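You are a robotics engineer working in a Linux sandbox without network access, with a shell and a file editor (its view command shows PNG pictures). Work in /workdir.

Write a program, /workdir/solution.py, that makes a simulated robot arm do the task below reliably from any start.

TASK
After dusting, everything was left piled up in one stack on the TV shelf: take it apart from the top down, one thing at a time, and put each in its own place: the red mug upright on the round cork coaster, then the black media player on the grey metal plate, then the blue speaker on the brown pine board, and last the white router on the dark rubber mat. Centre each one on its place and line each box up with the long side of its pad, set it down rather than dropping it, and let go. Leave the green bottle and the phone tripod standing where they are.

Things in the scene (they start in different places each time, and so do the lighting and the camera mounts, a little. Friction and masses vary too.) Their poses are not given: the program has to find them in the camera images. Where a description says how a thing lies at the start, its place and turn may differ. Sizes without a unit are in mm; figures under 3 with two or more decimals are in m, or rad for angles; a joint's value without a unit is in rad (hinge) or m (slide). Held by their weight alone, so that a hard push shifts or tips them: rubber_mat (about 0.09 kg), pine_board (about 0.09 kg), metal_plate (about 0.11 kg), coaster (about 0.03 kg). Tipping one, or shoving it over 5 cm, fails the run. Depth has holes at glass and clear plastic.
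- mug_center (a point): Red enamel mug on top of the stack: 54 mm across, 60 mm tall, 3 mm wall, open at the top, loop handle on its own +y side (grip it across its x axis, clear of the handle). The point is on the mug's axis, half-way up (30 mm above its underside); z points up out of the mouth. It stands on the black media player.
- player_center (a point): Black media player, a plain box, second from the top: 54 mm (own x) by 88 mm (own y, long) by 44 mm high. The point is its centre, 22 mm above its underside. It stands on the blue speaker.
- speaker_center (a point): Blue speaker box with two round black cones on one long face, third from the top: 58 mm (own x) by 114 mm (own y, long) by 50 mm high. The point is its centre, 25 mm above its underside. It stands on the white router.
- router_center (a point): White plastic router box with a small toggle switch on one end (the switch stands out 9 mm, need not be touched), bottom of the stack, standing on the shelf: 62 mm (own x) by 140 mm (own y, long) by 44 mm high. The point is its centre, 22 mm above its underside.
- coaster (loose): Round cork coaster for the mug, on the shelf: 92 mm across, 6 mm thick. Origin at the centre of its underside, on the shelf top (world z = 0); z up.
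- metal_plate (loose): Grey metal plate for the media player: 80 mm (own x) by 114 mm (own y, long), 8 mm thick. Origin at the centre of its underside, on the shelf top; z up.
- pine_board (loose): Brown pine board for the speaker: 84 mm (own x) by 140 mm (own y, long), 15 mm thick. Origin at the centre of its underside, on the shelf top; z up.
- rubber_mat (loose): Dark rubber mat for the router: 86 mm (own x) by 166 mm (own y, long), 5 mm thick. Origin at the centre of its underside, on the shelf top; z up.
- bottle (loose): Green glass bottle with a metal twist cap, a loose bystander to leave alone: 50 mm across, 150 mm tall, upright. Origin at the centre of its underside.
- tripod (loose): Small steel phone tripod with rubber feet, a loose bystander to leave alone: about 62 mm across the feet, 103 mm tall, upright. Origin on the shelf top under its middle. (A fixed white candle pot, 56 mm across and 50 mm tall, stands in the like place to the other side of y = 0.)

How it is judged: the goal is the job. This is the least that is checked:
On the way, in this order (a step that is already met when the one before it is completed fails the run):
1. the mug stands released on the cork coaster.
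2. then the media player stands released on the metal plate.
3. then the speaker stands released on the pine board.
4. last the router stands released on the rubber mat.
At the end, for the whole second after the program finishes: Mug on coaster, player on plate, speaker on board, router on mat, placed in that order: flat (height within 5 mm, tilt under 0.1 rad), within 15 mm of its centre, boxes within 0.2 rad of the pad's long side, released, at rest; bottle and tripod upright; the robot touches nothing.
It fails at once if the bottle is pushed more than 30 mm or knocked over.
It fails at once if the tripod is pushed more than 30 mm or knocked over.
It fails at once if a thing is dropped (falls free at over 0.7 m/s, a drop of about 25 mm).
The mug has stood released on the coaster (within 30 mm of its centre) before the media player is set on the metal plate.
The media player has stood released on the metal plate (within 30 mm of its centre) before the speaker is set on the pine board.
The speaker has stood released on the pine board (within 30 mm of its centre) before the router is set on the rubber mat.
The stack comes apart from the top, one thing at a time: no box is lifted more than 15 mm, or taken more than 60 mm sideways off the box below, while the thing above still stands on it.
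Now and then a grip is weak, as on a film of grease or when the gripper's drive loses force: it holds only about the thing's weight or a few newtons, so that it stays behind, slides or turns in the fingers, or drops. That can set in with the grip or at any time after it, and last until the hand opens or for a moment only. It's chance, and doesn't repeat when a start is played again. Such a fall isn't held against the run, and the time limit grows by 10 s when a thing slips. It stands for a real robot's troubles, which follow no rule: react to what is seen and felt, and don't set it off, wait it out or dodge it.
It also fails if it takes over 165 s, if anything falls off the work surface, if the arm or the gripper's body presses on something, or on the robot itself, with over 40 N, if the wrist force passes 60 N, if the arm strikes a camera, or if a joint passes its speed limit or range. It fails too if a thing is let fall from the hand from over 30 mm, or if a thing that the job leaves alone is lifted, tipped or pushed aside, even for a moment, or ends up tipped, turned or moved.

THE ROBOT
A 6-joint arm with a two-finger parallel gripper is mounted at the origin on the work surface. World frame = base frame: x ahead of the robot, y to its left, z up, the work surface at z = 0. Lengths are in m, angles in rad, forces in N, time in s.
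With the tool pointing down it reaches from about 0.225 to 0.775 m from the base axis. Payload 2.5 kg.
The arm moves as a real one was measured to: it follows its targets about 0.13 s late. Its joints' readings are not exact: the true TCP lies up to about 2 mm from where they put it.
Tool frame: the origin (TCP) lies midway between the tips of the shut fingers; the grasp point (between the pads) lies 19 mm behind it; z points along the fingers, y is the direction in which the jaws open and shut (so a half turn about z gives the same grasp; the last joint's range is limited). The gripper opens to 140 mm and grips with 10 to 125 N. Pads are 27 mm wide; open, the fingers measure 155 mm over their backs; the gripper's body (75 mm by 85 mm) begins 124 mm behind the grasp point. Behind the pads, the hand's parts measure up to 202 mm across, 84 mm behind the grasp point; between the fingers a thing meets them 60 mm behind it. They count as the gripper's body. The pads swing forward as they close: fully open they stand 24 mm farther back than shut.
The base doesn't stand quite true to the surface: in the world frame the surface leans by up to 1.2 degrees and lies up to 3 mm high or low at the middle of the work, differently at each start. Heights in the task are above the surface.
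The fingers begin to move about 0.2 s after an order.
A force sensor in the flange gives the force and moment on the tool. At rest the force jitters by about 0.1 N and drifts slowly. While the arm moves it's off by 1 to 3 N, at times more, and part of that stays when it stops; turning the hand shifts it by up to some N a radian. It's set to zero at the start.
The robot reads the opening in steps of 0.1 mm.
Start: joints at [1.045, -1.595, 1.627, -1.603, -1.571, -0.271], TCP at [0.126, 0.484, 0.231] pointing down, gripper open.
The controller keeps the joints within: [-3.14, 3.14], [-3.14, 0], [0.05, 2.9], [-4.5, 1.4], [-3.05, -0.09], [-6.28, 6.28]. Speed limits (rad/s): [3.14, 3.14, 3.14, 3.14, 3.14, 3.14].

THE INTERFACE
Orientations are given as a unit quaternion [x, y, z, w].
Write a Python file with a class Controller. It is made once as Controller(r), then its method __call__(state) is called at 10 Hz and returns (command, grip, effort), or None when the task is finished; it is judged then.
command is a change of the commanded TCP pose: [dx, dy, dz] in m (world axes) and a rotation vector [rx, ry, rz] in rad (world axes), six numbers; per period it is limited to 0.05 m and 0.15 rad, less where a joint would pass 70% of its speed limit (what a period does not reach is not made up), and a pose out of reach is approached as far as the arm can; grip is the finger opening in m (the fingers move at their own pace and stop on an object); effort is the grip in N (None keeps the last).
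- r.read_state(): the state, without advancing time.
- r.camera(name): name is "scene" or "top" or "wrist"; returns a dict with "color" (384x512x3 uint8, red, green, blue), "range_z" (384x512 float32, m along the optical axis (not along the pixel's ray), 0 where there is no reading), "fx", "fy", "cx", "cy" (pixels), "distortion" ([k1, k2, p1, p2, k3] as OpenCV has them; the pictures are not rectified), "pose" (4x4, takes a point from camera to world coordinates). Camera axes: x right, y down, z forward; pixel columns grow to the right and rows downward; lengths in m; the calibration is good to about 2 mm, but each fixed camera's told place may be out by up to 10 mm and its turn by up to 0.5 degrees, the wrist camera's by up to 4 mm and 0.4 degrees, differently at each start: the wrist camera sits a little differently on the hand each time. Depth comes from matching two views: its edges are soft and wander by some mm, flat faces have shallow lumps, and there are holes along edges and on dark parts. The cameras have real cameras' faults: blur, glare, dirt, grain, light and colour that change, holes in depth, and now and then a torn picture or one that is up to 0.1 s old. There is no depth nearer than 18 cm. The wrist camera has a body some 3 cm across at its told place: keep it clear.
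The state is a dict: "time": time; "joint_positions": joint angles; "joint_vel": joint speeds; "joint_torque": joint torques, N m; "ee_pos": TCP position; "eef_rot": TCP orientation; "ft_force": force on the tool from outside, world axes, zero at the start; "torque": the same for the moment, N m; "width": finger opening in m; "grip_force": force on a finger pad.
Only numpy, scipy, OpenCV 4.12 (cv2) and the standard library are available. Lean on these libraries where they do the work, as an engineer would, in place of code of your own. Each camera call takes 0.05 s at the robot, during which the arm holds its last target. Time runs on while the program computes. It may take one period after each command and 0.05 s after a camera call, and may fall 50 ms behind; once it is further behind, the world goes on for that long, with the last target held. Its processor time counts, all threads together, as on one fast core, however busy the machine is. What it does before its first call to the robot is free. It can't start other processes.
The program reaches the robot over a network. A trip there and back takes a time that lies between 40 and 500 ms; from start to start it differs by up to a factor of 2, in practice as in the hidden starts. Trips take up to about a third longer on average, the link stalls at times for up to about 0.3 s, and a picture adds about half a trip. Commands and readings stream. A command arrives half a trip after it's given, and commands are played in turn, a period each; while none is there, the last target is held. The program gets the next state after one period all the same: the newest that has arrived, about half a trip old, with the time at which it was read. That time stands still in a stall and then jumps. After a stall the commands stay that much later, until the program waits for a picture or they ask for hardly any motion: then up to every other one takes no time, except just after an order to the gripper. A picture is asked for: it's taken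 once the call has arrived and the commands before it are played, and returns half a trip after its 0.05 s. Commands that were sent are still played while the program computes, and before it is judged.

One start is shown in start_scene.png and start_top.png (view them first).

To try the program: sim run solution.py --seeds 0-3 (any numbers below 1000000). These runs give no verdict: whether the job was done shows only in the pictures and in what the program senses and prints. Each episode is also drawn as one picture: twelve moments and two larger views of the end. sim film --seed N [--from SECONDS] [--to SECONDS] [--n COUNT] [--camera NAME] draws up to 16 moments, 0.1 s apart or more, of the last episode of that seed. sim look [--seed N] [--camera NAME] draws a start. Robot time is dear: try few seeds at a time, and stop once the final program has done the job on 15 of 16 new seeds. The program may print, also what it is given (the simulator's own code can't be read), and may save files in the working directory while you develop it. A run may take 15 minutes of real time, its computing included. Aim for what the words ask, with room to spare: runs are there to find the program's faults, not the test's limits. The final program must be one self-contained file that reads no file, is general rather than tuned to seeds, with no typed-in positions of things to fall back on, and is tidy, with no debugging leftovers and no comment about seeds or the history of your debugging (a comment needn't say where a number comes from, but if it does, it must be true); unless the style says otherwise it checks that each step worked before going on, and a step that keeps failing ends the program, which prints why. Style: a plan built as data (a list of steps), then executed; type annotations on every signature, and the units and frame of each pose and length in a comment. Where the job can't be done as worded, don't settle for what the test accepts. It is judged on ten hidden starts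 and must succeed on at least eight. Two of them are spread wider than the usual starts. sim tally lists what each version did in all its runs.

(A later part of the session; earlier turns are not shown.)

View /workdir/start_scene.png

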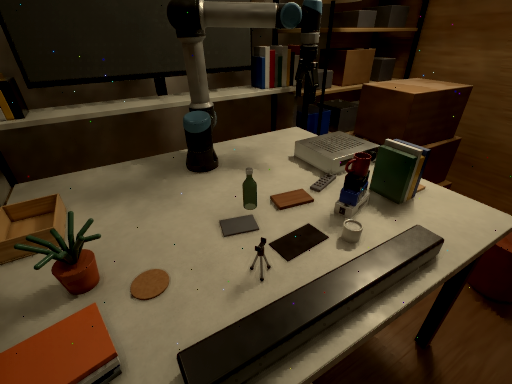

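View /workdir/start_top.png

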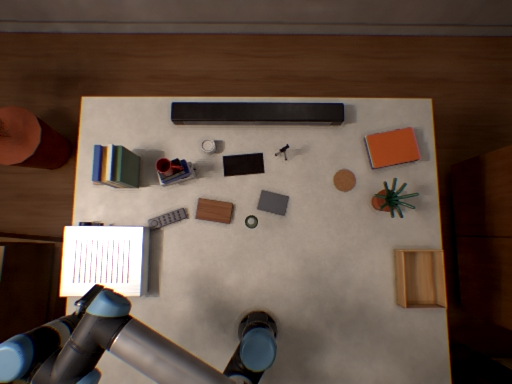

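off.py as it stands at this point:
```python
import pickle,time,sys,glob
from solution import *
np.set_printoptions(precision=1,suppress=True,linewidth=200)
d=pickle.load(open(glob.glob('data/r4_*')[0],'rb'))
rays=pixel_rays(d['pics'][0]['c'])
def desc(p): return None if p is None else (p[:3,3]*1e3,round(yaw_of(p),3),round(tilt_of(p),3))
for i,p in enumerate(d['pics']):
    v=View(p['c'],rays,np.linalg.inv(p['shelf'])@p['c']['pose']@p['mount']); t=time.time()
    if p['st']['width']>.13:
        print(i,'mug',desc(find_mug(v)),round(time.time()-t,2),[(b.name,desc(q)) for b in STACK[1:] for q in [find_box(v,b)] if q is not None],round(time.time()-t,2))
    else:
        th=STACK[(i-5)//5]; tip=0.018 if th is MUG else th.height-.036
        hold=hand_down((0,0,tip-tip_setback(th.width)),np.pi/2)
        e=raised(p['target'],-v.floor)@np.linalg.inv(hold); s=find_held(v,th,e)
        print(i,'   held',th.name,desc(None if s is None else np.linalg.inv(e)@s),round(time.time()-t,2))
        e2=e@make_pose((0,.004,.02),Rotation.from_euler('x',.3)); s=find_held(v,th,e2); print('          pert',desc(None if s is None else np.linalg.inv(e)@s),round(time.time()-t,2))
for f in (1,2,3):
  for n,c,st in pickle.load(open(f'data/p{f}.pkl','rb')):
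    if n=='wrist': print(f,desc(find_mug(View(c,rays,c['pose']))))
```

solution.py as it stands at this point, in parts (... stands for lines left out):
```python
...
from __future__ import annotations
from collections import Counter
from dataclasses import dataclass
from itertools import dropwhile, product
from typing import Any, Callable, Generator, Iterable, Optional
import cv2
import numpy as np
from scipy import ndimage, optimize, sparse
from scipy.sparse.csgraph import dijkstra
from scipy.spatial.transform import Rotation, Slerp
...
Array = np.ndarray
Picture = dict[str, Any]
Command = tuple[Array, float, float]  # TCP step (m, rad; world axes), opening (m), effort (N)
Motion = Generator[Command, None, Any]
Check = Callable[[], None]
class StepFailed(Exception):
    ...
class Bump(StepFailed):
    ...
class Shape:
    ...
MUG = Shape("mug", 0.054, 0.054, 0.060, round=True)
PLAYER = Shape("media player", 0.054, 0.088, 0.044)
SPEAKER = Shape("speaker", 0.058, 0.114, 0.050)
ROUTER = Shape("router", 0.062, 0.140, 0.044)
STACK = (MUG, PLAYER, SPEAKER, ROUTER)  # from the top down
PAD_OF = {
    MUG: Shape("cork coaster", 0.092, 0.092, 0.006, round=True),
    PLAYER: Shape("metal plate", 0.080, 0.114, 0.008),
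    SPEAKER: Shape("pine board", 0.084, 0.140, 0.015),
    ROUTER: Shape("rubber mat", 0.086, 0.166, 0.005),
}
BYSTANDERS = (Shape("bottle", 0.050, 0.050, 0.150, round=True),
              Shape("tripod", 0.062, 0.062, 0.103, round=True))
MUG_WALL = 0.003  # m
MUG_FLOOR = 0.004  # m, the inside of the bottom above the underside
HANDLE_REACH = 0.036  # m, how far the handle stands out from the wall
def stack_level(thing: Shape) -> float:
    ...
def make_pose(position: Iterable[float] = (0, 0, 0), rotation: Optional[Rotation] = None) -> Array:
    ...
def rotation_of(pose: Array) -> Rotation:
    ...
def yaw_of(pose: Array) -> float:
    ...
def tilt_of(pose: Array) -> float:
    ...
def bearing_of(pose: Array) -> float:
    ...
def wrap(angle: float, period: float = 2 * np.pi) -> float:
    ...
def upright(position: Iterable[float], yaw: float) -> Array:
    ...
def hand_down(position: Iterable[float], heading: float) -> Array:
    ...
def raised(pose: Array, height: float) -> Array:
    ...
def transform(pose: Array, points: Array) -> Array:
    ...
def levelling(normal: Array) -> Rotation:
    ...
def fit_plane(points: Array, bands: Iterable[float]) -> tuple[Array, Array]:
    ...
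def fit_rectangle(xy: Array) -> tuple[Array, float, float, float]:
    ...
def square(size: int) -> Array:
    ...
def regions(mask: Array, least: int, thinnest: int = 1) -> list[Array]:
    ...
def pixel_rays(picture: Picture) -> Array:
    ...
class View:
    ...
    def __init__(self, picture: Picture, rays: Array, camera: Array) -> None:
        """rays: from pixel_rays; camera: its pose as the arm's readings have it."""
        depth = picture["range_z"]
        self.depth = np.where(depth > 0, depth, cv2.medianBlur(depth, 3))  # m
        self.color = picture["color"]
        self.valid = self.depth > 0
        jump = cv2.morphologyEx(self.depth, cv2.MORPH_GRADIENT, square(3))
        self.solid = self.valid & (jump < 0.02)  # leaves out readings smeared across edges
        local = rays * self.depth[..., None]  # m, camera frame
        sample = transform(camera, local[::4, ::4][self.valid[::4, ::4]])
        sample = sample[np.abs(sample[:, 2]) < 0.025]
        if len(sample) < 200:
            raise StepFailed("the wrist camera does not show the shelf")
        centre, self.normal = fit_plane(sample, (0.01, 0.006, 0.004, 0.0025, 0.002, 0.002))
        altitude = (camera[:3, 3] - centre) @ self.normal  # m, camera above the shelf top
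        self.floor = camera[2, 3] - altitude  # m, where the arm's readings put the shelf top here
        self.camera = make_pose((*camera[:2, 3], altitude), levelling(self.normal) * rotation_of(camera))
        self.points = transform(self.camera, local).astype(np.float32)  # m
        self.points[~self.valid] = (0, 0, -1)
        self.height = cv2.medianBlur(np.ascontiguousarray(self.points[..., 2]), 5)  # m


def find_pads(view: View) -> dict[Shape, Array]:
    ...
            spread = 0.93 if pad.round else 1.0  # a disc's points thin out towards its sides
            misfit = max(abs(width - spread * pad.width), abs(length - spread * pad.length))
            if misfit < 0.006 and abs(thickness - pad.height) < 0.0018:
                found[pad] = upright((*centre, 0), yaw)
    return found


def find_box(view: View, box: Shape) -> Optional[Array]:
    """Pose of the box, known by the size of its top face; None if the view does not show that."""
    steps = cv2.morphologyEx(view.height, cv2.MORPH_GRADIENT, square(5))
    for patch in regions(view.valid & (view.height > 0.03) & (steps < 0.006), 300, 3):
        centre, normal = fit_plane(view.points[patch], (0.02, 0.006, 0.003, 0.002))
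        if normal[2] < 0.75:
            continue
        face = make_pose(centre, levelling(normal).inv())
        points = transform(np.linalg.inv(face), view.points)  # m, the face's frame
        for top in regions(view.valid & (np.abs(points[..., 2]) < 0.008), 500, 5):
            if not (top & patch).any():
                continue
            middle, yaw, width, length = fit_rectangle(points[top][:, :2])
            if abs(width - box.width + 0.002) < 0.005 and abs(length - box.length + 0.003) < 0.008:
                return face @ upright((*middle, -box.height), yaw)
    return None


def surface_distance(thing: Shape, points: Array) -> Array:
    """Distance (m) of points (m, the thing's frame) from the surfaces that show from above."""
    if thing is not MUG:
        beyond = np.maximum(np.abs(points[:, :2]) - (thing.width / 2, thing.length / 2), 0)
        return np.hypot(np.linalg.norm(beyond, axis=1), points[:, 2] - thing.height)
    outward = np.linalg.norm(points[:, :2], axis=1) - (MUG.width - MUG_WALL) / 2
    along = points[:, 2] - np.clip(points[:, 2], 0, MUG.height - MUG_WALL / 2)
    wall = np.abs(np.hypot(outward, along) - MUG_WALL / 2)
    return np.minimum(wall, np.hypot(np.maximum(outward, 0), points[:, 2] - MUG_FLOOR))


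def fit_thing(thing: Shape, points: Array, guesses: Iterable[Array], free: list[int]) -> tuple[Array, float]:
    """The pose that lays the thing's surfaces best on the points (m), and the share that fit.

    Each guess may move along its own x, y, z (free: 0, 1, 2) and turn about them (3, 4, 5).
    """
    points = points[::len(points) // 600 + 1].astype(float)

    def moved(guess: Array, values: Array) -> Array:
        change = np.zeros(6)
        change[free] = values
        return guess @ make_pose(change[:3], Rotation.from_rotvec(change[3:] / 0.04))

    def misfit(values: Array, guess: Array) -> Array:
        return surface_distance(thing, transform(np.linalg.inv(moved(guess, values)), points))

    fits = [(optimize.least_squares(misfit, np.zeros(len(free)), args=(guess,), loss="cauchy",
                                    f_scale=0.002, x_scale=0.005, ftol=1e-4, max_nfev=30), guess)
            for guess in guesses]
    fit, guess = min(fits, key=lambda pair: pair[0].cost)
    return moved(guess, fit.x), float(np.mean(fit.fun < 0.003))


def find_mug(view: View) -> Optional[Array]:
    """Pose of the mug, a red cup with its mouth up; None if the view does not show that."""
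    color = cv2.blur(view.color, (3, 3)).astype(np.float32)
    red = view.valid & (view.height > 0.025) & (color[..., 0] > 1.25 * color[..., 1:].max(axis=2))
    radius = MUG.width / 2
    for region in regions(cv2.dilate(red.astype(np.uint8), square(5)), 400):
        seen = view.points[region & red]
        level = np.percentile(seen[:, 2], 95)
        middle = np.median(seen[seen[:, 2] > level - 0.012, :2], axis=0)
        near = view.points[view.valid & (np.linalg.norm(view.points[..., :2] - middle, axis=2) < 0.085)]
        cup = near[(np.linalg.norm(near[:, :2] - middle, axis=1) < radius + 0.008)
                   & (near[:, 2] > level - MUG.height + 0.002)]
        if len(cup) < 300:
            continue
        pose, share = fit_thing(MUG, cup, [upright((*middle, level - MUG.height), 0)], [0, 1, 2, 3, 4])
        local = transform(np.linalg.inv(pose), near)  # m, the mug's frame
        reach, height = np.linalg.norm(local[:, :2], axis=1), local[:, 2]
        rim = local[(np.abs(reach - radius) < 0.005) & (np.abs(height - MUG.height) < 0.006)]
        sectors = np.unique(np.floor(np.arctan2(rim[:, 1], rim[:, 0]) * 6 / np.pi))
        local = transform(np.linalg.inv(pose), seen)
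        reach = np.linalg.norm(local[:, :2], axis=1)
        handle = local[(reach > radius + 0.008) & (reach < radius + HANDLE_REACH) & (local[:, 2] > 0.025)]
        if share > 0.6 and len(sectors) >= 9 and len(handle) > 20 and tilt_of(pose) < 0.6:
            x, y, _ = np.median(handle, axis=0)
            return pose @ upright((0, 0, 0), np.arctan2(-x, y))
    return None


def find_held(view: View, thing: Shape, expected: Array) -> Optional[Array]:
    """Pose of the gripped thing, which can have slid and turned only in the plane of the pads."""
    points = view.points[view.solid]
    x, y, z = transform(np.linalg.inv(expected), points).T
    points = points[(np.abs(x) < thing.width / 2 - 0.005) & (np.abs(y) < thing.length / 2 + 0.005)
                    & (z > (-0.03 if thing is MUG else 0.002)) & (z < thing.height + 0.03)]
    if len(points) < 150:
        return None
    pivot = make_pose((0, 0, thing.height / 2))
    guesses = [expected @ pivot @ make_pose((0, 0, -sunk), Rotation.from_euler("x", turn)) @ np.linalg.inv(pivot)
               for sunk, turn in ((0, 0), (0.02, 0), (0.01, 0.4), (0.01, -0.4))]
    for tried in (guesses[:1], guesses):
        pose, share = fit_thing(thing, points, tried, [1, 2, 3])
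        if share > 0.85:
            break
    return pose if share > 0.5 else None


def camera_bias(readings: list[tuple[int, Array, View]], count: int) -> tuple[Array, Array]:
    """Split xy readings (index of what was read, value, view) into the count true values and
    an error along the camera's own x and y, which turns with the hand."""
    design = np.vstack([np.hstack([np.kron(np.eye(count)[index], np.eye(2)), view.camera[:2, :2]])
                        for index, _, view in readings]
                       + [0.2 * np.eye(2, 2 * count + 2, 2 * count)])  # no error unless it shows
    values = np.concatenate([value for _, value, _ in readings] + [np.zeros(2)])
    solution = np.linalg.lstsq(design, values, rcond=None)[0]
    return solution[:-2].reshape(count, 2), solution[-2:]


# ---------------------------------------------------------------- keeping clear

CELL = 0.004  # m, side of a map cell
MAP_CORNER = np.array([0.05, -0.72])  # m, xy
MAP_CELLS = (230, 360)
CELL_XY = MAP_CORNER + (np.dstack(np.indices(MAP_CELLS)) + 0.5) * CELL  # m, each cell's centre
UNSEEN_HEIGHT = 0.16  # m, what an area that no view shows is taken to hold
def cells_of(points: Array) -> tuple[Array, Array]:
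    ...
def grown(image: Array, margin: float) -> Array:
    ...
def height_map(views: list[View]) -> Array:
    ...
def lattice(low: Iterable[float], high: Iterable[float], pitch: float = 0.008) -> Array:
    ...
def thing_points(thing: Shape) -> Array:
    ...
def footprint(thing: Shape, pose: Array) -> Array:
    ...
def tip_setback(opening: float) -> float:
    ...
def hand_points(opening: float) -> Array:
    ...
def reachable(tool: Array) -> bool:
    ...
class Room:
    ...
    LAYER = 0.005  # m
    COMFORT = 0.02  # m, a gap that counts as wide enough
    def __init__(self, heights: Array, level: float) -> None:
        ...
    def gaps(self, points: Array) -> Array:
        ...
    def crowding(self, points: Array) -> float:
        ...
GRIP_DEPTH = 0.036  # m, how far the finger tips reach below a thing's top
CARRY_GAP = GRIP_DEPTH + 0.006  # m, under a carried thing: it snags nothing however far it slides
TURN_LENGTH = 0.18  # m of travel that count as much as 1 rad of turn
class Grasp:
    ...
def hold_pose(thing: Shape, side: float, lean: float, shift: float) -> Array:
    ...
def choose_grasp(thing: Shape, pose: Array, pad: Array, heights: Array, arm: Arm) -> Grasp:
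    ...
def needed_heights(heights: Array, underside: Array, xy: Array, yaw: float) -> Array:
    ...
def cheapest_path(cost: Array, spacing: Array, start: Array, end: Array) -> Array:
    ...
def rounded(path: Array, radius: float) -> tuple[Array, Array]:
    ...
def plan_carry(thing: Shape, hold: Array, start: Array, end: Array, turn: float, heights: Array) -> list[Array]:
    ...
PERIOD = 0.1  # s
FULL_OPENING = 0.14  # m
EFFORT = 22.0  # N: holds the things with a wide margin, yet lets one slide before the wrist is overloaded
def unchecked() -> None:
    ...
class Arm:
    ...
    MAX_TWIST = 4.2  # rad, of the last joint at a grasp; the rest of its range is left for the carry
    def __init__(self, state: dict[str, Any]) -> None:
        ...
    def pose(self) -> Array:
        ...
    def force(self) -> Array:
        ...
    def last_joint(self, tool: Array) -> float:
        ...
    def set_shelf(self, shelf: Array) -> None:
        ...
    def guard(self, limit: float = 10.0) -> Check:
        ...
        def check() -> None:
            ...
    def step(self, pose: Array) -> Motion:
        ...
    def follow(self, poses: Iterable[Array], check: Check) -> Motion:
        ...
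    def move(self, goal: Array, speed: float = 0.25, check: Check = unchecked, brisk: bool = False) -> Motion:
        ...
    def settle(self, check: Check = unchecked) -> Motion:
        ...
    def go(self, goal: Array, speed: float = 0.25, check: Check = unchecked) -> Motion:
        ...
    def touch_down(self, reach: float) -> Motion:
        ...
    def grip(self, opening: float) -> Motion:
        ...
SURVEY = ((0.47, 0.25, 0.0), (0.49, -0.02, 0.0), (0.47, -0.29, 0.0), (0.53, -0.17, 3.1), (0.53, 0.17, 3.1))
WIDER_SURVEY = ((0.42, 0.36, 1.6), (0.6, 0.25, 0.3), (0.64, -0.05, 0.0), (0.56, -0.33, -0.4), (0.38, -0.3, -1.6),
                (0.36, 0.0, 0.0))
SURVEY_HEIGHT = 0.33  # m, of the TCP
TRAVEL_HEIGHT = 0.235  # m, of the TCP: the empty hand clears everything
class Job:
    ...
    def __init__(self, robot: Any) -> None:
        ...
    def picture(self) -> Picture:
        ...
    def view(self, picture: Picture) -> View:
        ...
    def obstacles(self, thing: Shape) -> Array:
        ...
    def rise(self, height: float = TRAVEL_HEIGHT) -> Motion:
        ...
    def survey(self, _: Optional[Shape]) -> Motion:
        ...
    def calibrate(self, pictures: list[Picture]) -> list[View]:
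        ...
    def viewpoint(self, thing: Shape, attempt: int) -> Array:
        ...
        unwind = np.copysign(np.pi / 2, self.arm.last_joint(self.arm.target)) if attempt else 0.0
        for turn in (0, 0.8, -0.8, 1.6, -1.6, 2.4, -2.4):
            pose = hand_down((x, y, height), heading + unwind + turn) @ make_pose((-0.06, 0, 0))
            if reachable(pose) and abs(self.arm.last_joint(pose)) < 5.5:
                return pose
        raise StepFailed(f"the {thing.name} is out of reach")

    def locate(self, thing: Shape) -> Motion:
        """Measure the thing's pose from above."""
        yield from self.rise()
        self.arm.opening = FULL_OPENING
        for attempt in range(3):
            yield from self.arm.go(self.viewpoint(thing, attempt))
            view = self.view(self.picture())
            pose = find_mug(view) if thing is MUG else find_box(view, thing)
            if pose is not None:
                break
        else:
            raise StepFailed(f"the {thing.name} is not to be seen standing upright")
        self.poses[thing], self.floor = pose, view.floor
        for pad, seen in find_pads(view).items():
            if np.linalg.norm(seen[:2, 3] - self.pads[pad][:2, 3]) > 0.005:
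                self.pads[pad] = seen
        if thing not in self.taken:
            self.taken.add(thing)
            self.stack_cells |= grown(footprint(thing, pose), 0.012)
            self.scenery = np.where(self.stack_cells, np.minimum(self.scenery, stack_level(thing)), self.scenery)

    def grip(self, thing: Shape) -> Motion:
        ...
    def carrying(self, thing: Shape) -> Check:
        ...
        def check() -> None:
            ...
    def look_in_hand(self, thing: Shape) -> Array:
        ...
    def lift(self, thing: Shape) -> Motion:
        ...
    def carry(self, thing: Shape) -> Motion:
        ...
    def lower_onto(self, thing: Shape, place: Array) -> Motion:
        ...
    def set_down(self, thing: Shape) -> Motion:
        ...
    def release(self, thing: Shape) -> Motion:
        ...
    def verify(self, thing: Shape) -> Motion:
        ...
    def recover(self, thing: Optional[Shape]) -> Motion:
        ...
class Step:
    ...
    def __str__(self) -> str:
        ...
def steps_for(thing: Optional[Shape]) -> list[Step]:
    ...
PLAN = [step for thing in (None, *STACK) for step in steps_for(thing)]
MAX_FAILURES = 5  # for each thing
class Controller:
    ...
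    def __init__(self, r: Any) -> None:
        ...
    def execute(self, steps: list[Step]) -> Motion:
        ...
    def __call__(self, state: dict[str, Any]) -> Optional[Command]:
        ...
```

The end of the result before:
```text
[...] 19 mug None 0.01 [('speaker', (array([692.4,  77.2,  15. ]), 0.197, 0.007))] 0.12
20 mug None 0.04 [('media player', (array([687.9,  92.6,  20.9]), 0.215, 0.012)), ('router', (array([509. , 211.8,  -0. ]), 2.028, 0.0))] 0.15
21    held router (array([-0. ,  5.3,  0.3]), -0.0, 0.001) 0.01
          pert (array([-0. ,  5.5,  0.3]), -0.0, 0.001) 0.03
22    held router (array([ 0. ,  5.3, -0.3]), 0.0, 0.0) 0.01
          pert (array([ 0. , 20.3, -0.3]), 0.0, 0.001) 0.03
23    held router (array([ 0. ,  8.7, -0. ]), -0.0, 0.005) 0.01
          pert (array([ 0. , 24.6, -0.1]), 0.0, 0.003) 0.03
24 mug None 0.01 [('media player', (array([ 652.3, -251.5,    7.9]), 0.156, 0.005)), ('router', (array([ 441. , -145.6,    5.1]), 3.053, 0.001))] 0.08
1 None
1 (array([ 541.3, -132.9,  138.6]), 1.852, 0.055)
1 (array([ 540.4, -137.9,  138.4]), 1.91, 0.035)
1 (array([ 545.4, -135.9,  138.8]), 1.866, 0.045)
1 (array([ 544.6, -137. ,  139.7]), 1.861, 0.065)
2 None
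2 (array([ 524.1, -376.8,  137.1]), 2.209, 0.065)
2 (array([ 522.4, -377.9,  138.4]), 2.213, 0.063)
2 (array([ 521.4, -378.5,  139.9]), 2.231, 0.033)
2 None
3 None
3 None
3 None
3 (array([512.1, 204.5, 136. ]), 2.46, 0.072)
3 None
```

```bash
cd /workdir; cat > off2.py <<'E'
import pickle,time,sys,glob
from solution import *
d=pickle.load(open(glob.glob('data/r4_*')[0],'rb'))
rays=pixel_rays(d['pics'][0]['c']); rows=[]
for i,c0 in [(5,(.5104,.208,.138)),(9,(.3655,.2621,.006)),(4,(.5104,.208,.138)),(1,(.5104,.208,.138)),(7,(.5104,.208,.158))]:
    p=d['pics'][i]; v=View(p['c'],rays,np.linalg.inv(p['shelf'])@p['c']['pose']@p['mount'])
    L=v.points-c0; m=v.valid&(np.linalg.norm(L[...,:2],axis=2)<.07)&(L[...,2]>-.01)
    col=cv2.blur(v.color,(3,3)).astype('f4'); red=col[...,0]>1.25*col[...,1:].max(2)
    im=np.zeros((400,1100,3),'u1')
    for q,s,r in zip(L[m],v.solid[m],red[m]):
        cc=(0,0,255) if r else (255,255,255)
        if not s: cc=(0,160,255) if r else (255,120,0)
        cv2.circle(im,(int(np.hypot(*q[:2])*5000),int(350-q[2]*5000)),0,cc,1)
        cv2.circle(im,(int(600+q[0]*2800),int(200+q[1]*2800)),0,cc,1)
    cv2.rectangle(im,(120,50),(135,350),(0,255,0))
    y,x=np.argwhere(m).mean(0).astype(int); x=max(x,50)
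    im[:300,800:]=cv2.resize(v.color[y-50:y+50,x-50:x+50,::-1],(300,300))
    rows.append(im)
cv2.imwrite('m.png',np.vstack(rows))
E
python3 off2.py
```

View /workdir/m.png

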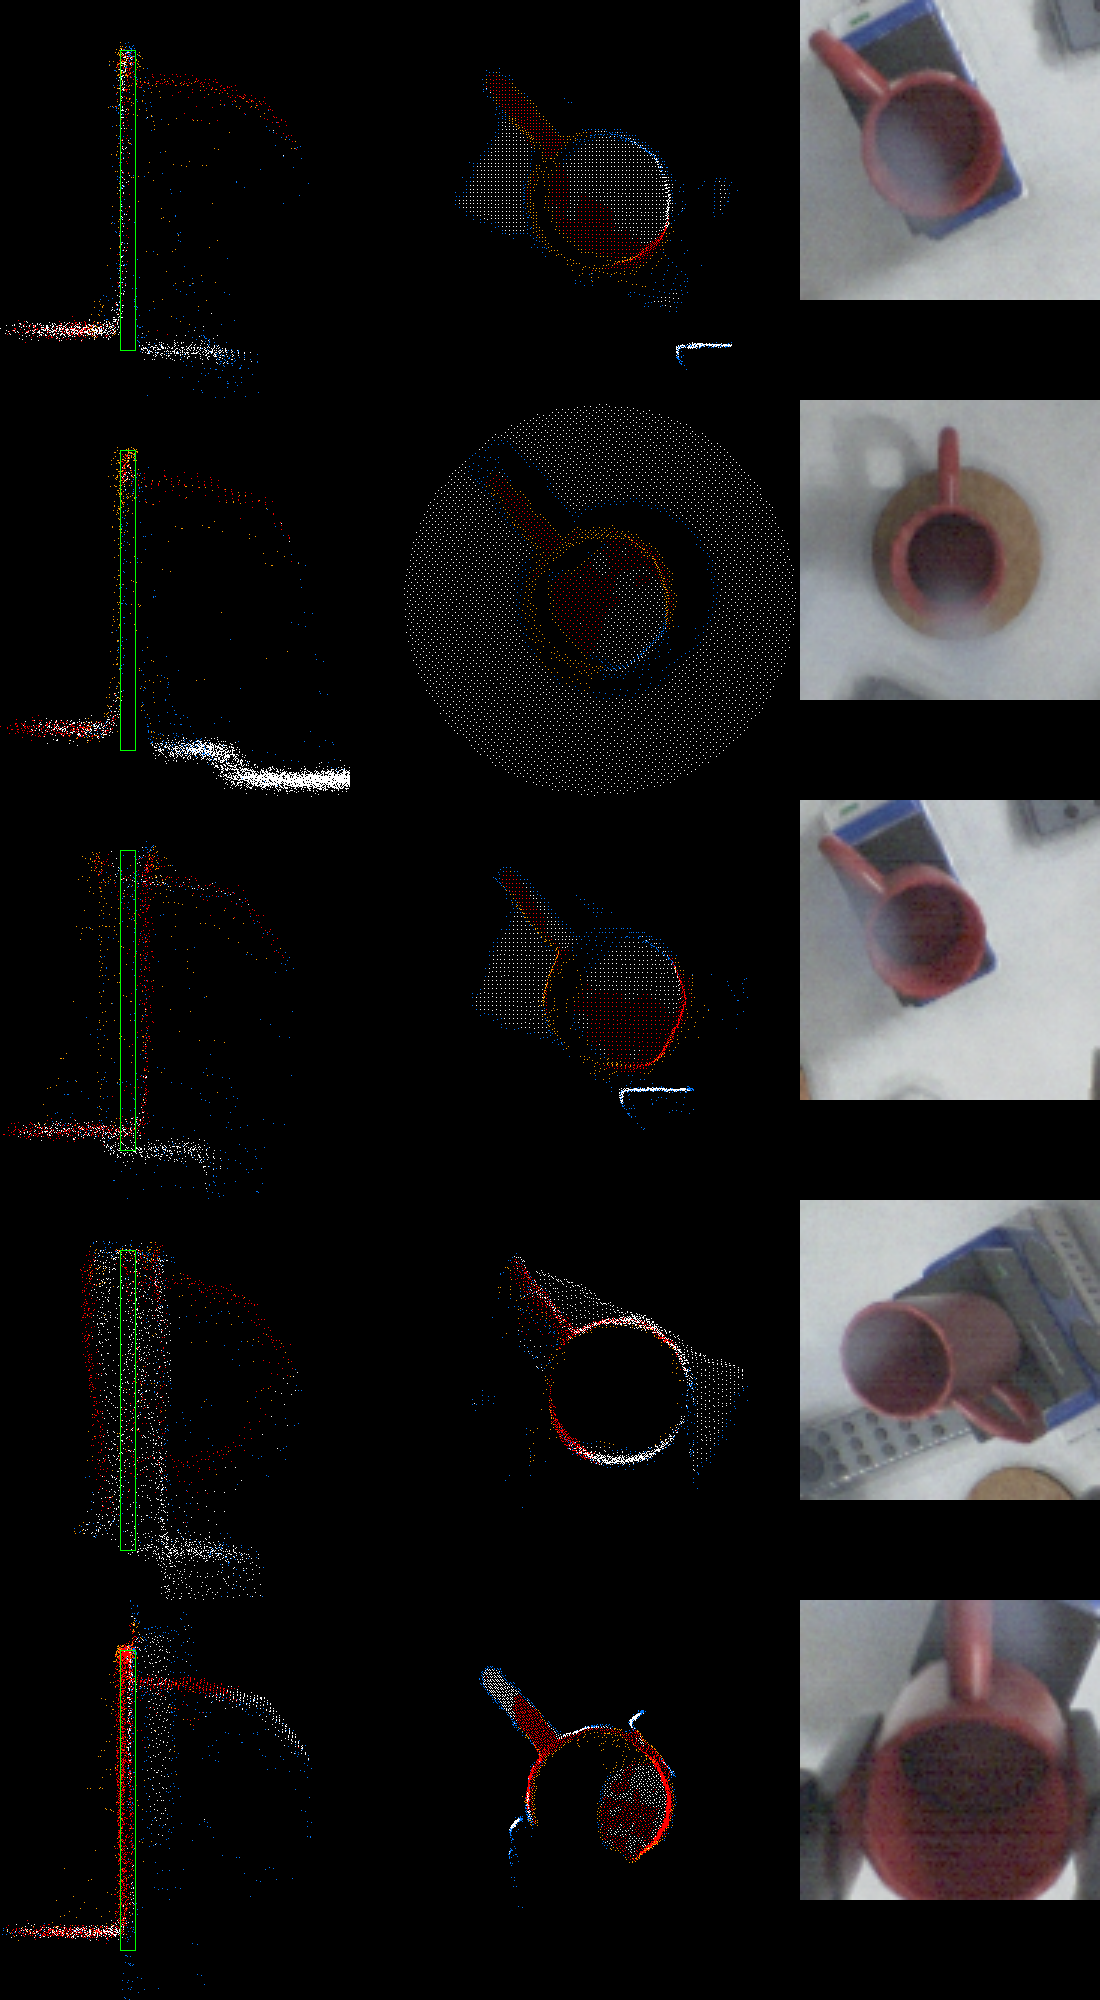

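```bash
cd /workdir; python3 - <<'E'
s=open('solution.py').read()
def cut(a,b,new):
    global s
    i=s.index(a); j=s.index(b,i); s=s[:i]+new+s[j:]
cut('def find_box(','def surface_distance','''def find_boxes(view: View, box: Shape) -> list[Array]:
    """Poses at which the view shows a top face of the box's size."""
    steps = cv2.morphologyEx(view.height, cv2.MORPH_GRADIENT, square(5))
    found = []
    for patch in regions(view.valid & (view.height > 0.03) & (steps < 0.006), 300, 3):
        centre, normal = fit_plane(view.points[patch], (0.02, 0.006, 0.003, 0.002))
        if normal[2] < 0.75:
            continue
        face = make_pose(centre, levelling(normal).inv())
        level = view.valid & (np.abs((view.points - centre) @ normal) < 0.008)
        for top in regions(level, 500, 5):
            if (top & patch).any():
                middle, yaw, width, length = fit_rectangle(transform(np.linalg.inv(face), view.points[top])[:, :2])
                # Rounded edges make a face look a little smaller than it is.
                if -0.007 < width - box.width < 0.004 and -0.011 < length - box.length < 0.006:
                    found.append(face @ upright((*middle, -box.height), yaw))
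    return found


''')
cut('def fit_thing(','def camera_bias','''def fit_thing(thing: Shape, points: Array, guesses: Iterable[Array], free: list[int]) -> tuple[Array, float]:
    """The pose that lays the thing's surfaces best on the points (m), and the share that fit.

    Each guess may move along its own x, y, z (free: 0, 1, 2) and turn about them (3, 4, 5).
    """
    points = points[::len(points) // 900 + 1].astype(float)
    pivot = np.array([0, 0, thing.height - GRIP_DEPTH / 2])  # m, the thing's frame: where the pads press

    def moved(guess: Array, values: Array) -> Array:
        change = np.zeros(6)  # m; a turn counts by the way it makes at 0.04 m
        change[free] = values
        return guess @ make_pose(pivot + change[:3], Rotation.from_rotvec(change[3:] / 0.04)) @ make_pose(-pivot)

    def misfit(values: Array, guess: Array) -> Array:
        return surface_distance(thing, transform(np.linalg.inv(moved(guess, values)), points))

    fits = [(optimize.least_squares(misfit, np.zeros(len(free)), args=(guess,), loss="cauchy",
                                    f_scale=0.002, x_scale=0.005, ftol=1e-5, max_nfev=40), guess)
            for guess in guesses]
    fit, guess = min(fits, key=lambda pair: pair[0].cost)
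    return moved(guess, fit.x), float(np.mean(fit.fun < 0.003))


def ring_mean(heights: Array, inner: float, outer: float) -> Array:
    """Mean of the map over the ring between two radii (m) around each cell."""
    radius = CELL * np.hypot(*np.mgrid[-12:13, -12:13])
    ring = ((radius >= inner) & (radius <= outer)).astype(np.float32)
    return cv2.filter2D(heights, -1, ring / ring.sum())


def find_mug(view: View) -> Optional[Array]:
    """Pose of the mug, known by its rim around a deep hollow; None if the view does not show that."""
    radius = MUG.width / 2
    points = view.points[view.valid & (view.height < 0.22)]
    heights = np.zeros(MAP_CELLS, np.float32)
    np.maximum.at(heights, cells_of(points), points[:, 2])
    score = ring_mean(heights, radius - 0.004, radius + 0.001) - np.maximum(
        ring_mean(heights, 0, radius - 0.012), ring_mean(heights, radius + 0.008, radius + 0.014))
    peaks = (score == grown(score, 0.02)) & (score > 0.015)
    for middle in CELL_XY[peaks][np.argsort(-score[peaks])[:4]]:
        reach = np.linalg.norm(points[:, :2] - middle, axis=1)
        level = np.percentile(points[reach < radius + 0.005, 2], 97)
        base = level - MUG.height
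        cup = points[(reach < radius - 0.007) | ((reach < radius + 0.006) & (points[:, 2] > base + 0.015))]
        if len(cup) < 300:
            continue
        pose, share = fit_thing(MUG, cup, [upright((*middle, base), 0)], [0, 1, 2, 3, 4])
        x, y, z = transform(np.linalg.inv(pose), points[reach < 0.07]).T
        out, angle = np.hypot(x, y) - radius, np.arctan2(-x, y)
        rim = np.unique(np.floor(angle[(np.abs(out) < 0.005) & (np.abs(z - MUG.height) < 0.006)] * 6 / np.pi))
        handle = angle[(out > 0.006) & (out < 0.022) & (z > 0.046) & (z < 0.058)]  # its upper arm
        if share > 0.6 and len(rim) >= 9 and len(handle) > 15 and tilt_of(pose) < 0.6:
            apart = wrap(handle[:, None] - handle)
            densest = np.argmax((np.abs(apart) < 0.2).sum(axis=0))
            close = apart[:, densest][np.abs(apart[:, densest]) < 0.35]
            return pose @ upright((0, 0, 0), handle[densest] + close.mean())
    return None


def find_held(view: View, thing: Shape, expected: Array) -> Optional[Array]:
    """Pose of the gripped thing, which may have slid down and turned between the pads."""
    points = view.points[view.solid & (view.height > 0.004)]
    x, y, z = transform(np.linalg.inv(expected), points).T
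    points = points[(np.abs(x) < thing.width / 2 - 0.005) & (np.abs(y) < thing.length / 2 + 0.005)
                    & (z > (-0.03 if thing is MUG else 0.002)) & (z < thing.height + 0.03)]
    if len(points) < 150:
        return None
    middle = np.array([0, 0, thing.height - GRIP_DEPTH / 2])
    guesses = [expected @ make_pose(middle - (0, 0, sunk), Rotation.from_euler("x", turn)) @ make_pose(-middle)
               for sunk, turn in ((0, 0), (0.012, 0), (0.025, 0), (0.01, 0.4), (0.01, -0.4))]
    if thing is MUG:
        pose, share = fit_thing(thing, points, guesses, [1, 2, 3])
    else:  # a flat top does not tell where it ends
        pose, share = fit_thing(thing, points, guesses[:1], [2, 3])
    return pose if share > 0.5 else None


''')
s=s.replace('''            pose = find_mug(view) if thing is MUG else find_box(view, thing)
            if pose is not None:
                break
''','''            pose = self.recognise(view, thing)
            if pose is not None:
                break
''')
s=s.replace('''    def locate(self''','''    def recognise(self, view: View, thing: Shape) -> Optional[Array]:
        """The thing's pose in the view, if it shows near where it is looked for."""
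        if thing is MUG:
            pose = find_mug(view)
        else:
            last, known = self.poses[thing][:2, 3], self.obstacles(thing)
            poses = [pose for pose in find_boxes(view, thing) if np.linalg.norm(pose[:2, 3] - last) < 0.2
                     and (thing not in self.taken or known[cells_of(pose[:3, 3])] < pose[2, 3] + 0.025)]
            pose = min(poses, key=lambda pose: np.linalg.norm(pose[:2, 3] - last), default=None)
        if pose is not None and tilt_of(pose) < 0.04:  # no more than the camera's noise
            pose = upright(transform(pose, np.array([0, 0, thing.height / 2])) - (0, 0, thing.height / 2), yaw_of(pose))
        return pose

    def locate(self''')
s=s.replace('        self.color = picture["color"]\n','')
open('solution.py','w').write(s)
E
sed -i 's/for q in \[find_box(v,b)\] if q is not None/for q in find_boxes(v,b)/' off.py; python3 off.py
```

```text
0 mug None 0.18 [] 0.33
1 mug (array([515.5, 206.3, 138.4]), 2.45, 0.03) 0.05 [('media player', (array([ 508.2, -484. ,   30.8]), 1.774, 0.015))] 0.12
2 mug None 0.17 [] 0.21
3 mug None 0.15 [('media player', (array([857. , 322.7,  18.6]), 2.049, 0.021))] 0.19
4 mug None 0.2 [] 0.33
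5 mug (array([511.1, 208.5, 137.9]), 2.412, 0.009) 0.05 [] 0.16
6    held mug (array([0. , 3.3, 1.6]), 0.0, 0.025) 0.12
          pert (array([0. , 3.5, 1.6]), 0.0, 0.031) 0.2
7    held mug (array([-0. , -0.7,  0.8]), 0.0, 0.001) 0.07
          pert (array([ 0. , -0.7,  1. ]), 0.0, 0.003) 0.18
8    held mug (array([ 0. , -1.1,  0.9]), 0.0, 0.011) 0.06
          pert (array([0. , 2.8, 1.3]), 0.0, 0.01) 0.15
9 mug (array([365.4, 263.1,   6.2]), 2.429, 0.013) 0.07 [('media player', (array([504.6, 206.5,  93.9]), 2.043, 0.003))] 0.16
10 mug (array([366.4, 261.7,   6. ]), 2.449, 0.012) 0.06 [('media player', (array([508.7, 206.4,  93.9]), 2.038, 0.003))] 0.17
11    held media player (array([ 0. , -0.2,  0.2]), 0.0, 0.008) 0.01
          pert (array([0. , 1.9, 0.2]), 0.0, 0.008) 0.02
12    held media player (array([ 0. , -0.1, -0.4]), 0.0, 0.004) 0.01
          pert (array([ 0. ,  2.2, -0.4]), 0.0, 0.005) 0.02
13    held media player (array([ 0. , -0.3, -0.3]), 0.0, 0.012) 0.01
          pert (array([ 0. ,  2. , -0.3]), 0.0, 0.009) 0.02
14 mug None 0.14 [('media player', (array([ 653.6, -253.1,    8. ]), 0.202, 0.005))] 0.2
15 mug (array([369.7, 259.1,   6.6]), 2.44, 0.06) 0.08 [('speaker', (array([510.1, 209.9,  44. ]), 2.052, 0.005))] 0.16
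16    held speaker (array([-0. , -0.2,  0.3]), -0.0, 0.006) 0.01
          pert (array([-0. ,  0.1,  0.2]), -0.0, 0.004) 0.02
17    held speaker (array([-0. , -0.2, -0.3]), -0.0, 0.005) 0.01
          pert (array([-0. ,  0.2, -0.3]), -0.0, 0.005) 0.02
18    held speaker (array([ 0. , -0.2, -0.5]), 0.0, 0.005) 0.01
          pert (array([-0. ,  0.3, -0.5]), -0.0, 0.005) 0.02
19 mug None 0.17 [('speaker', (array([692.4,  77.2,  15. ]), 0.197, 0.007))] 0.26
20 mug None 0.14 [('media player', (array([687.9,  92.6,  20.9]), 0.215, 0.012)), ('router', (array([509. , 211.8,  -0. ]), 2.028, 0.0))] 0.24
21    held router (array([-0. , -0. ,  0.3]), 0.0, 0.001) 0.01
          pert (array([-0. ,  2. ,  0.3]), 0.0, 0.001) 0.02
22    held router (array([-0. , -0. , -0.3]), 0.0, 0.001) 0.01
          pert (array([ 0. ,  2.3, -0.3]), 0.0, 0.001) 0.02
23    held router (array([ 0. , -0.1,  0.1]), 0.0, 0.004) 0.01
          pert (array([-0.,  2.,  0.]), 0.0, 0.005) 0.02
24 mug None 0.15 [('media player', (array([ 652.3, -251.5,    7.9]), 0.156, 0.005)), ('router', (array([ 441. , -145.6,    5.1]), 3.053, 0.001))] 0.22
1 None
1 (array([ 544.1, -130.8,  138.8]), 1.875, 0.066)
1 (array([ 542.7, -138.9,  138.7]), 1.857, 0.034)
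1 None
1 (array([ 547.3, -133.8,  140.1]), 1.884, 0.029)
2 None
2 (array([ 528.3, -376.3,  138.4]), 2.178, 0.068)
2 None
2 (array([ 522.2, -377.6,  139.1]), 2.248, 0.024)
2 None
3 (array([518. , 207.2, 138.1]), 2.433, 0.028)
3 (array([516.8, 206.5, 138.2]), 2.457, 0.005)
3 None
3 (array([516.9, 205. , 137.9]), 2.429, 0.03)
3 (array([515.6, 209.4, 138. ]), 2.424, 0.034)
```

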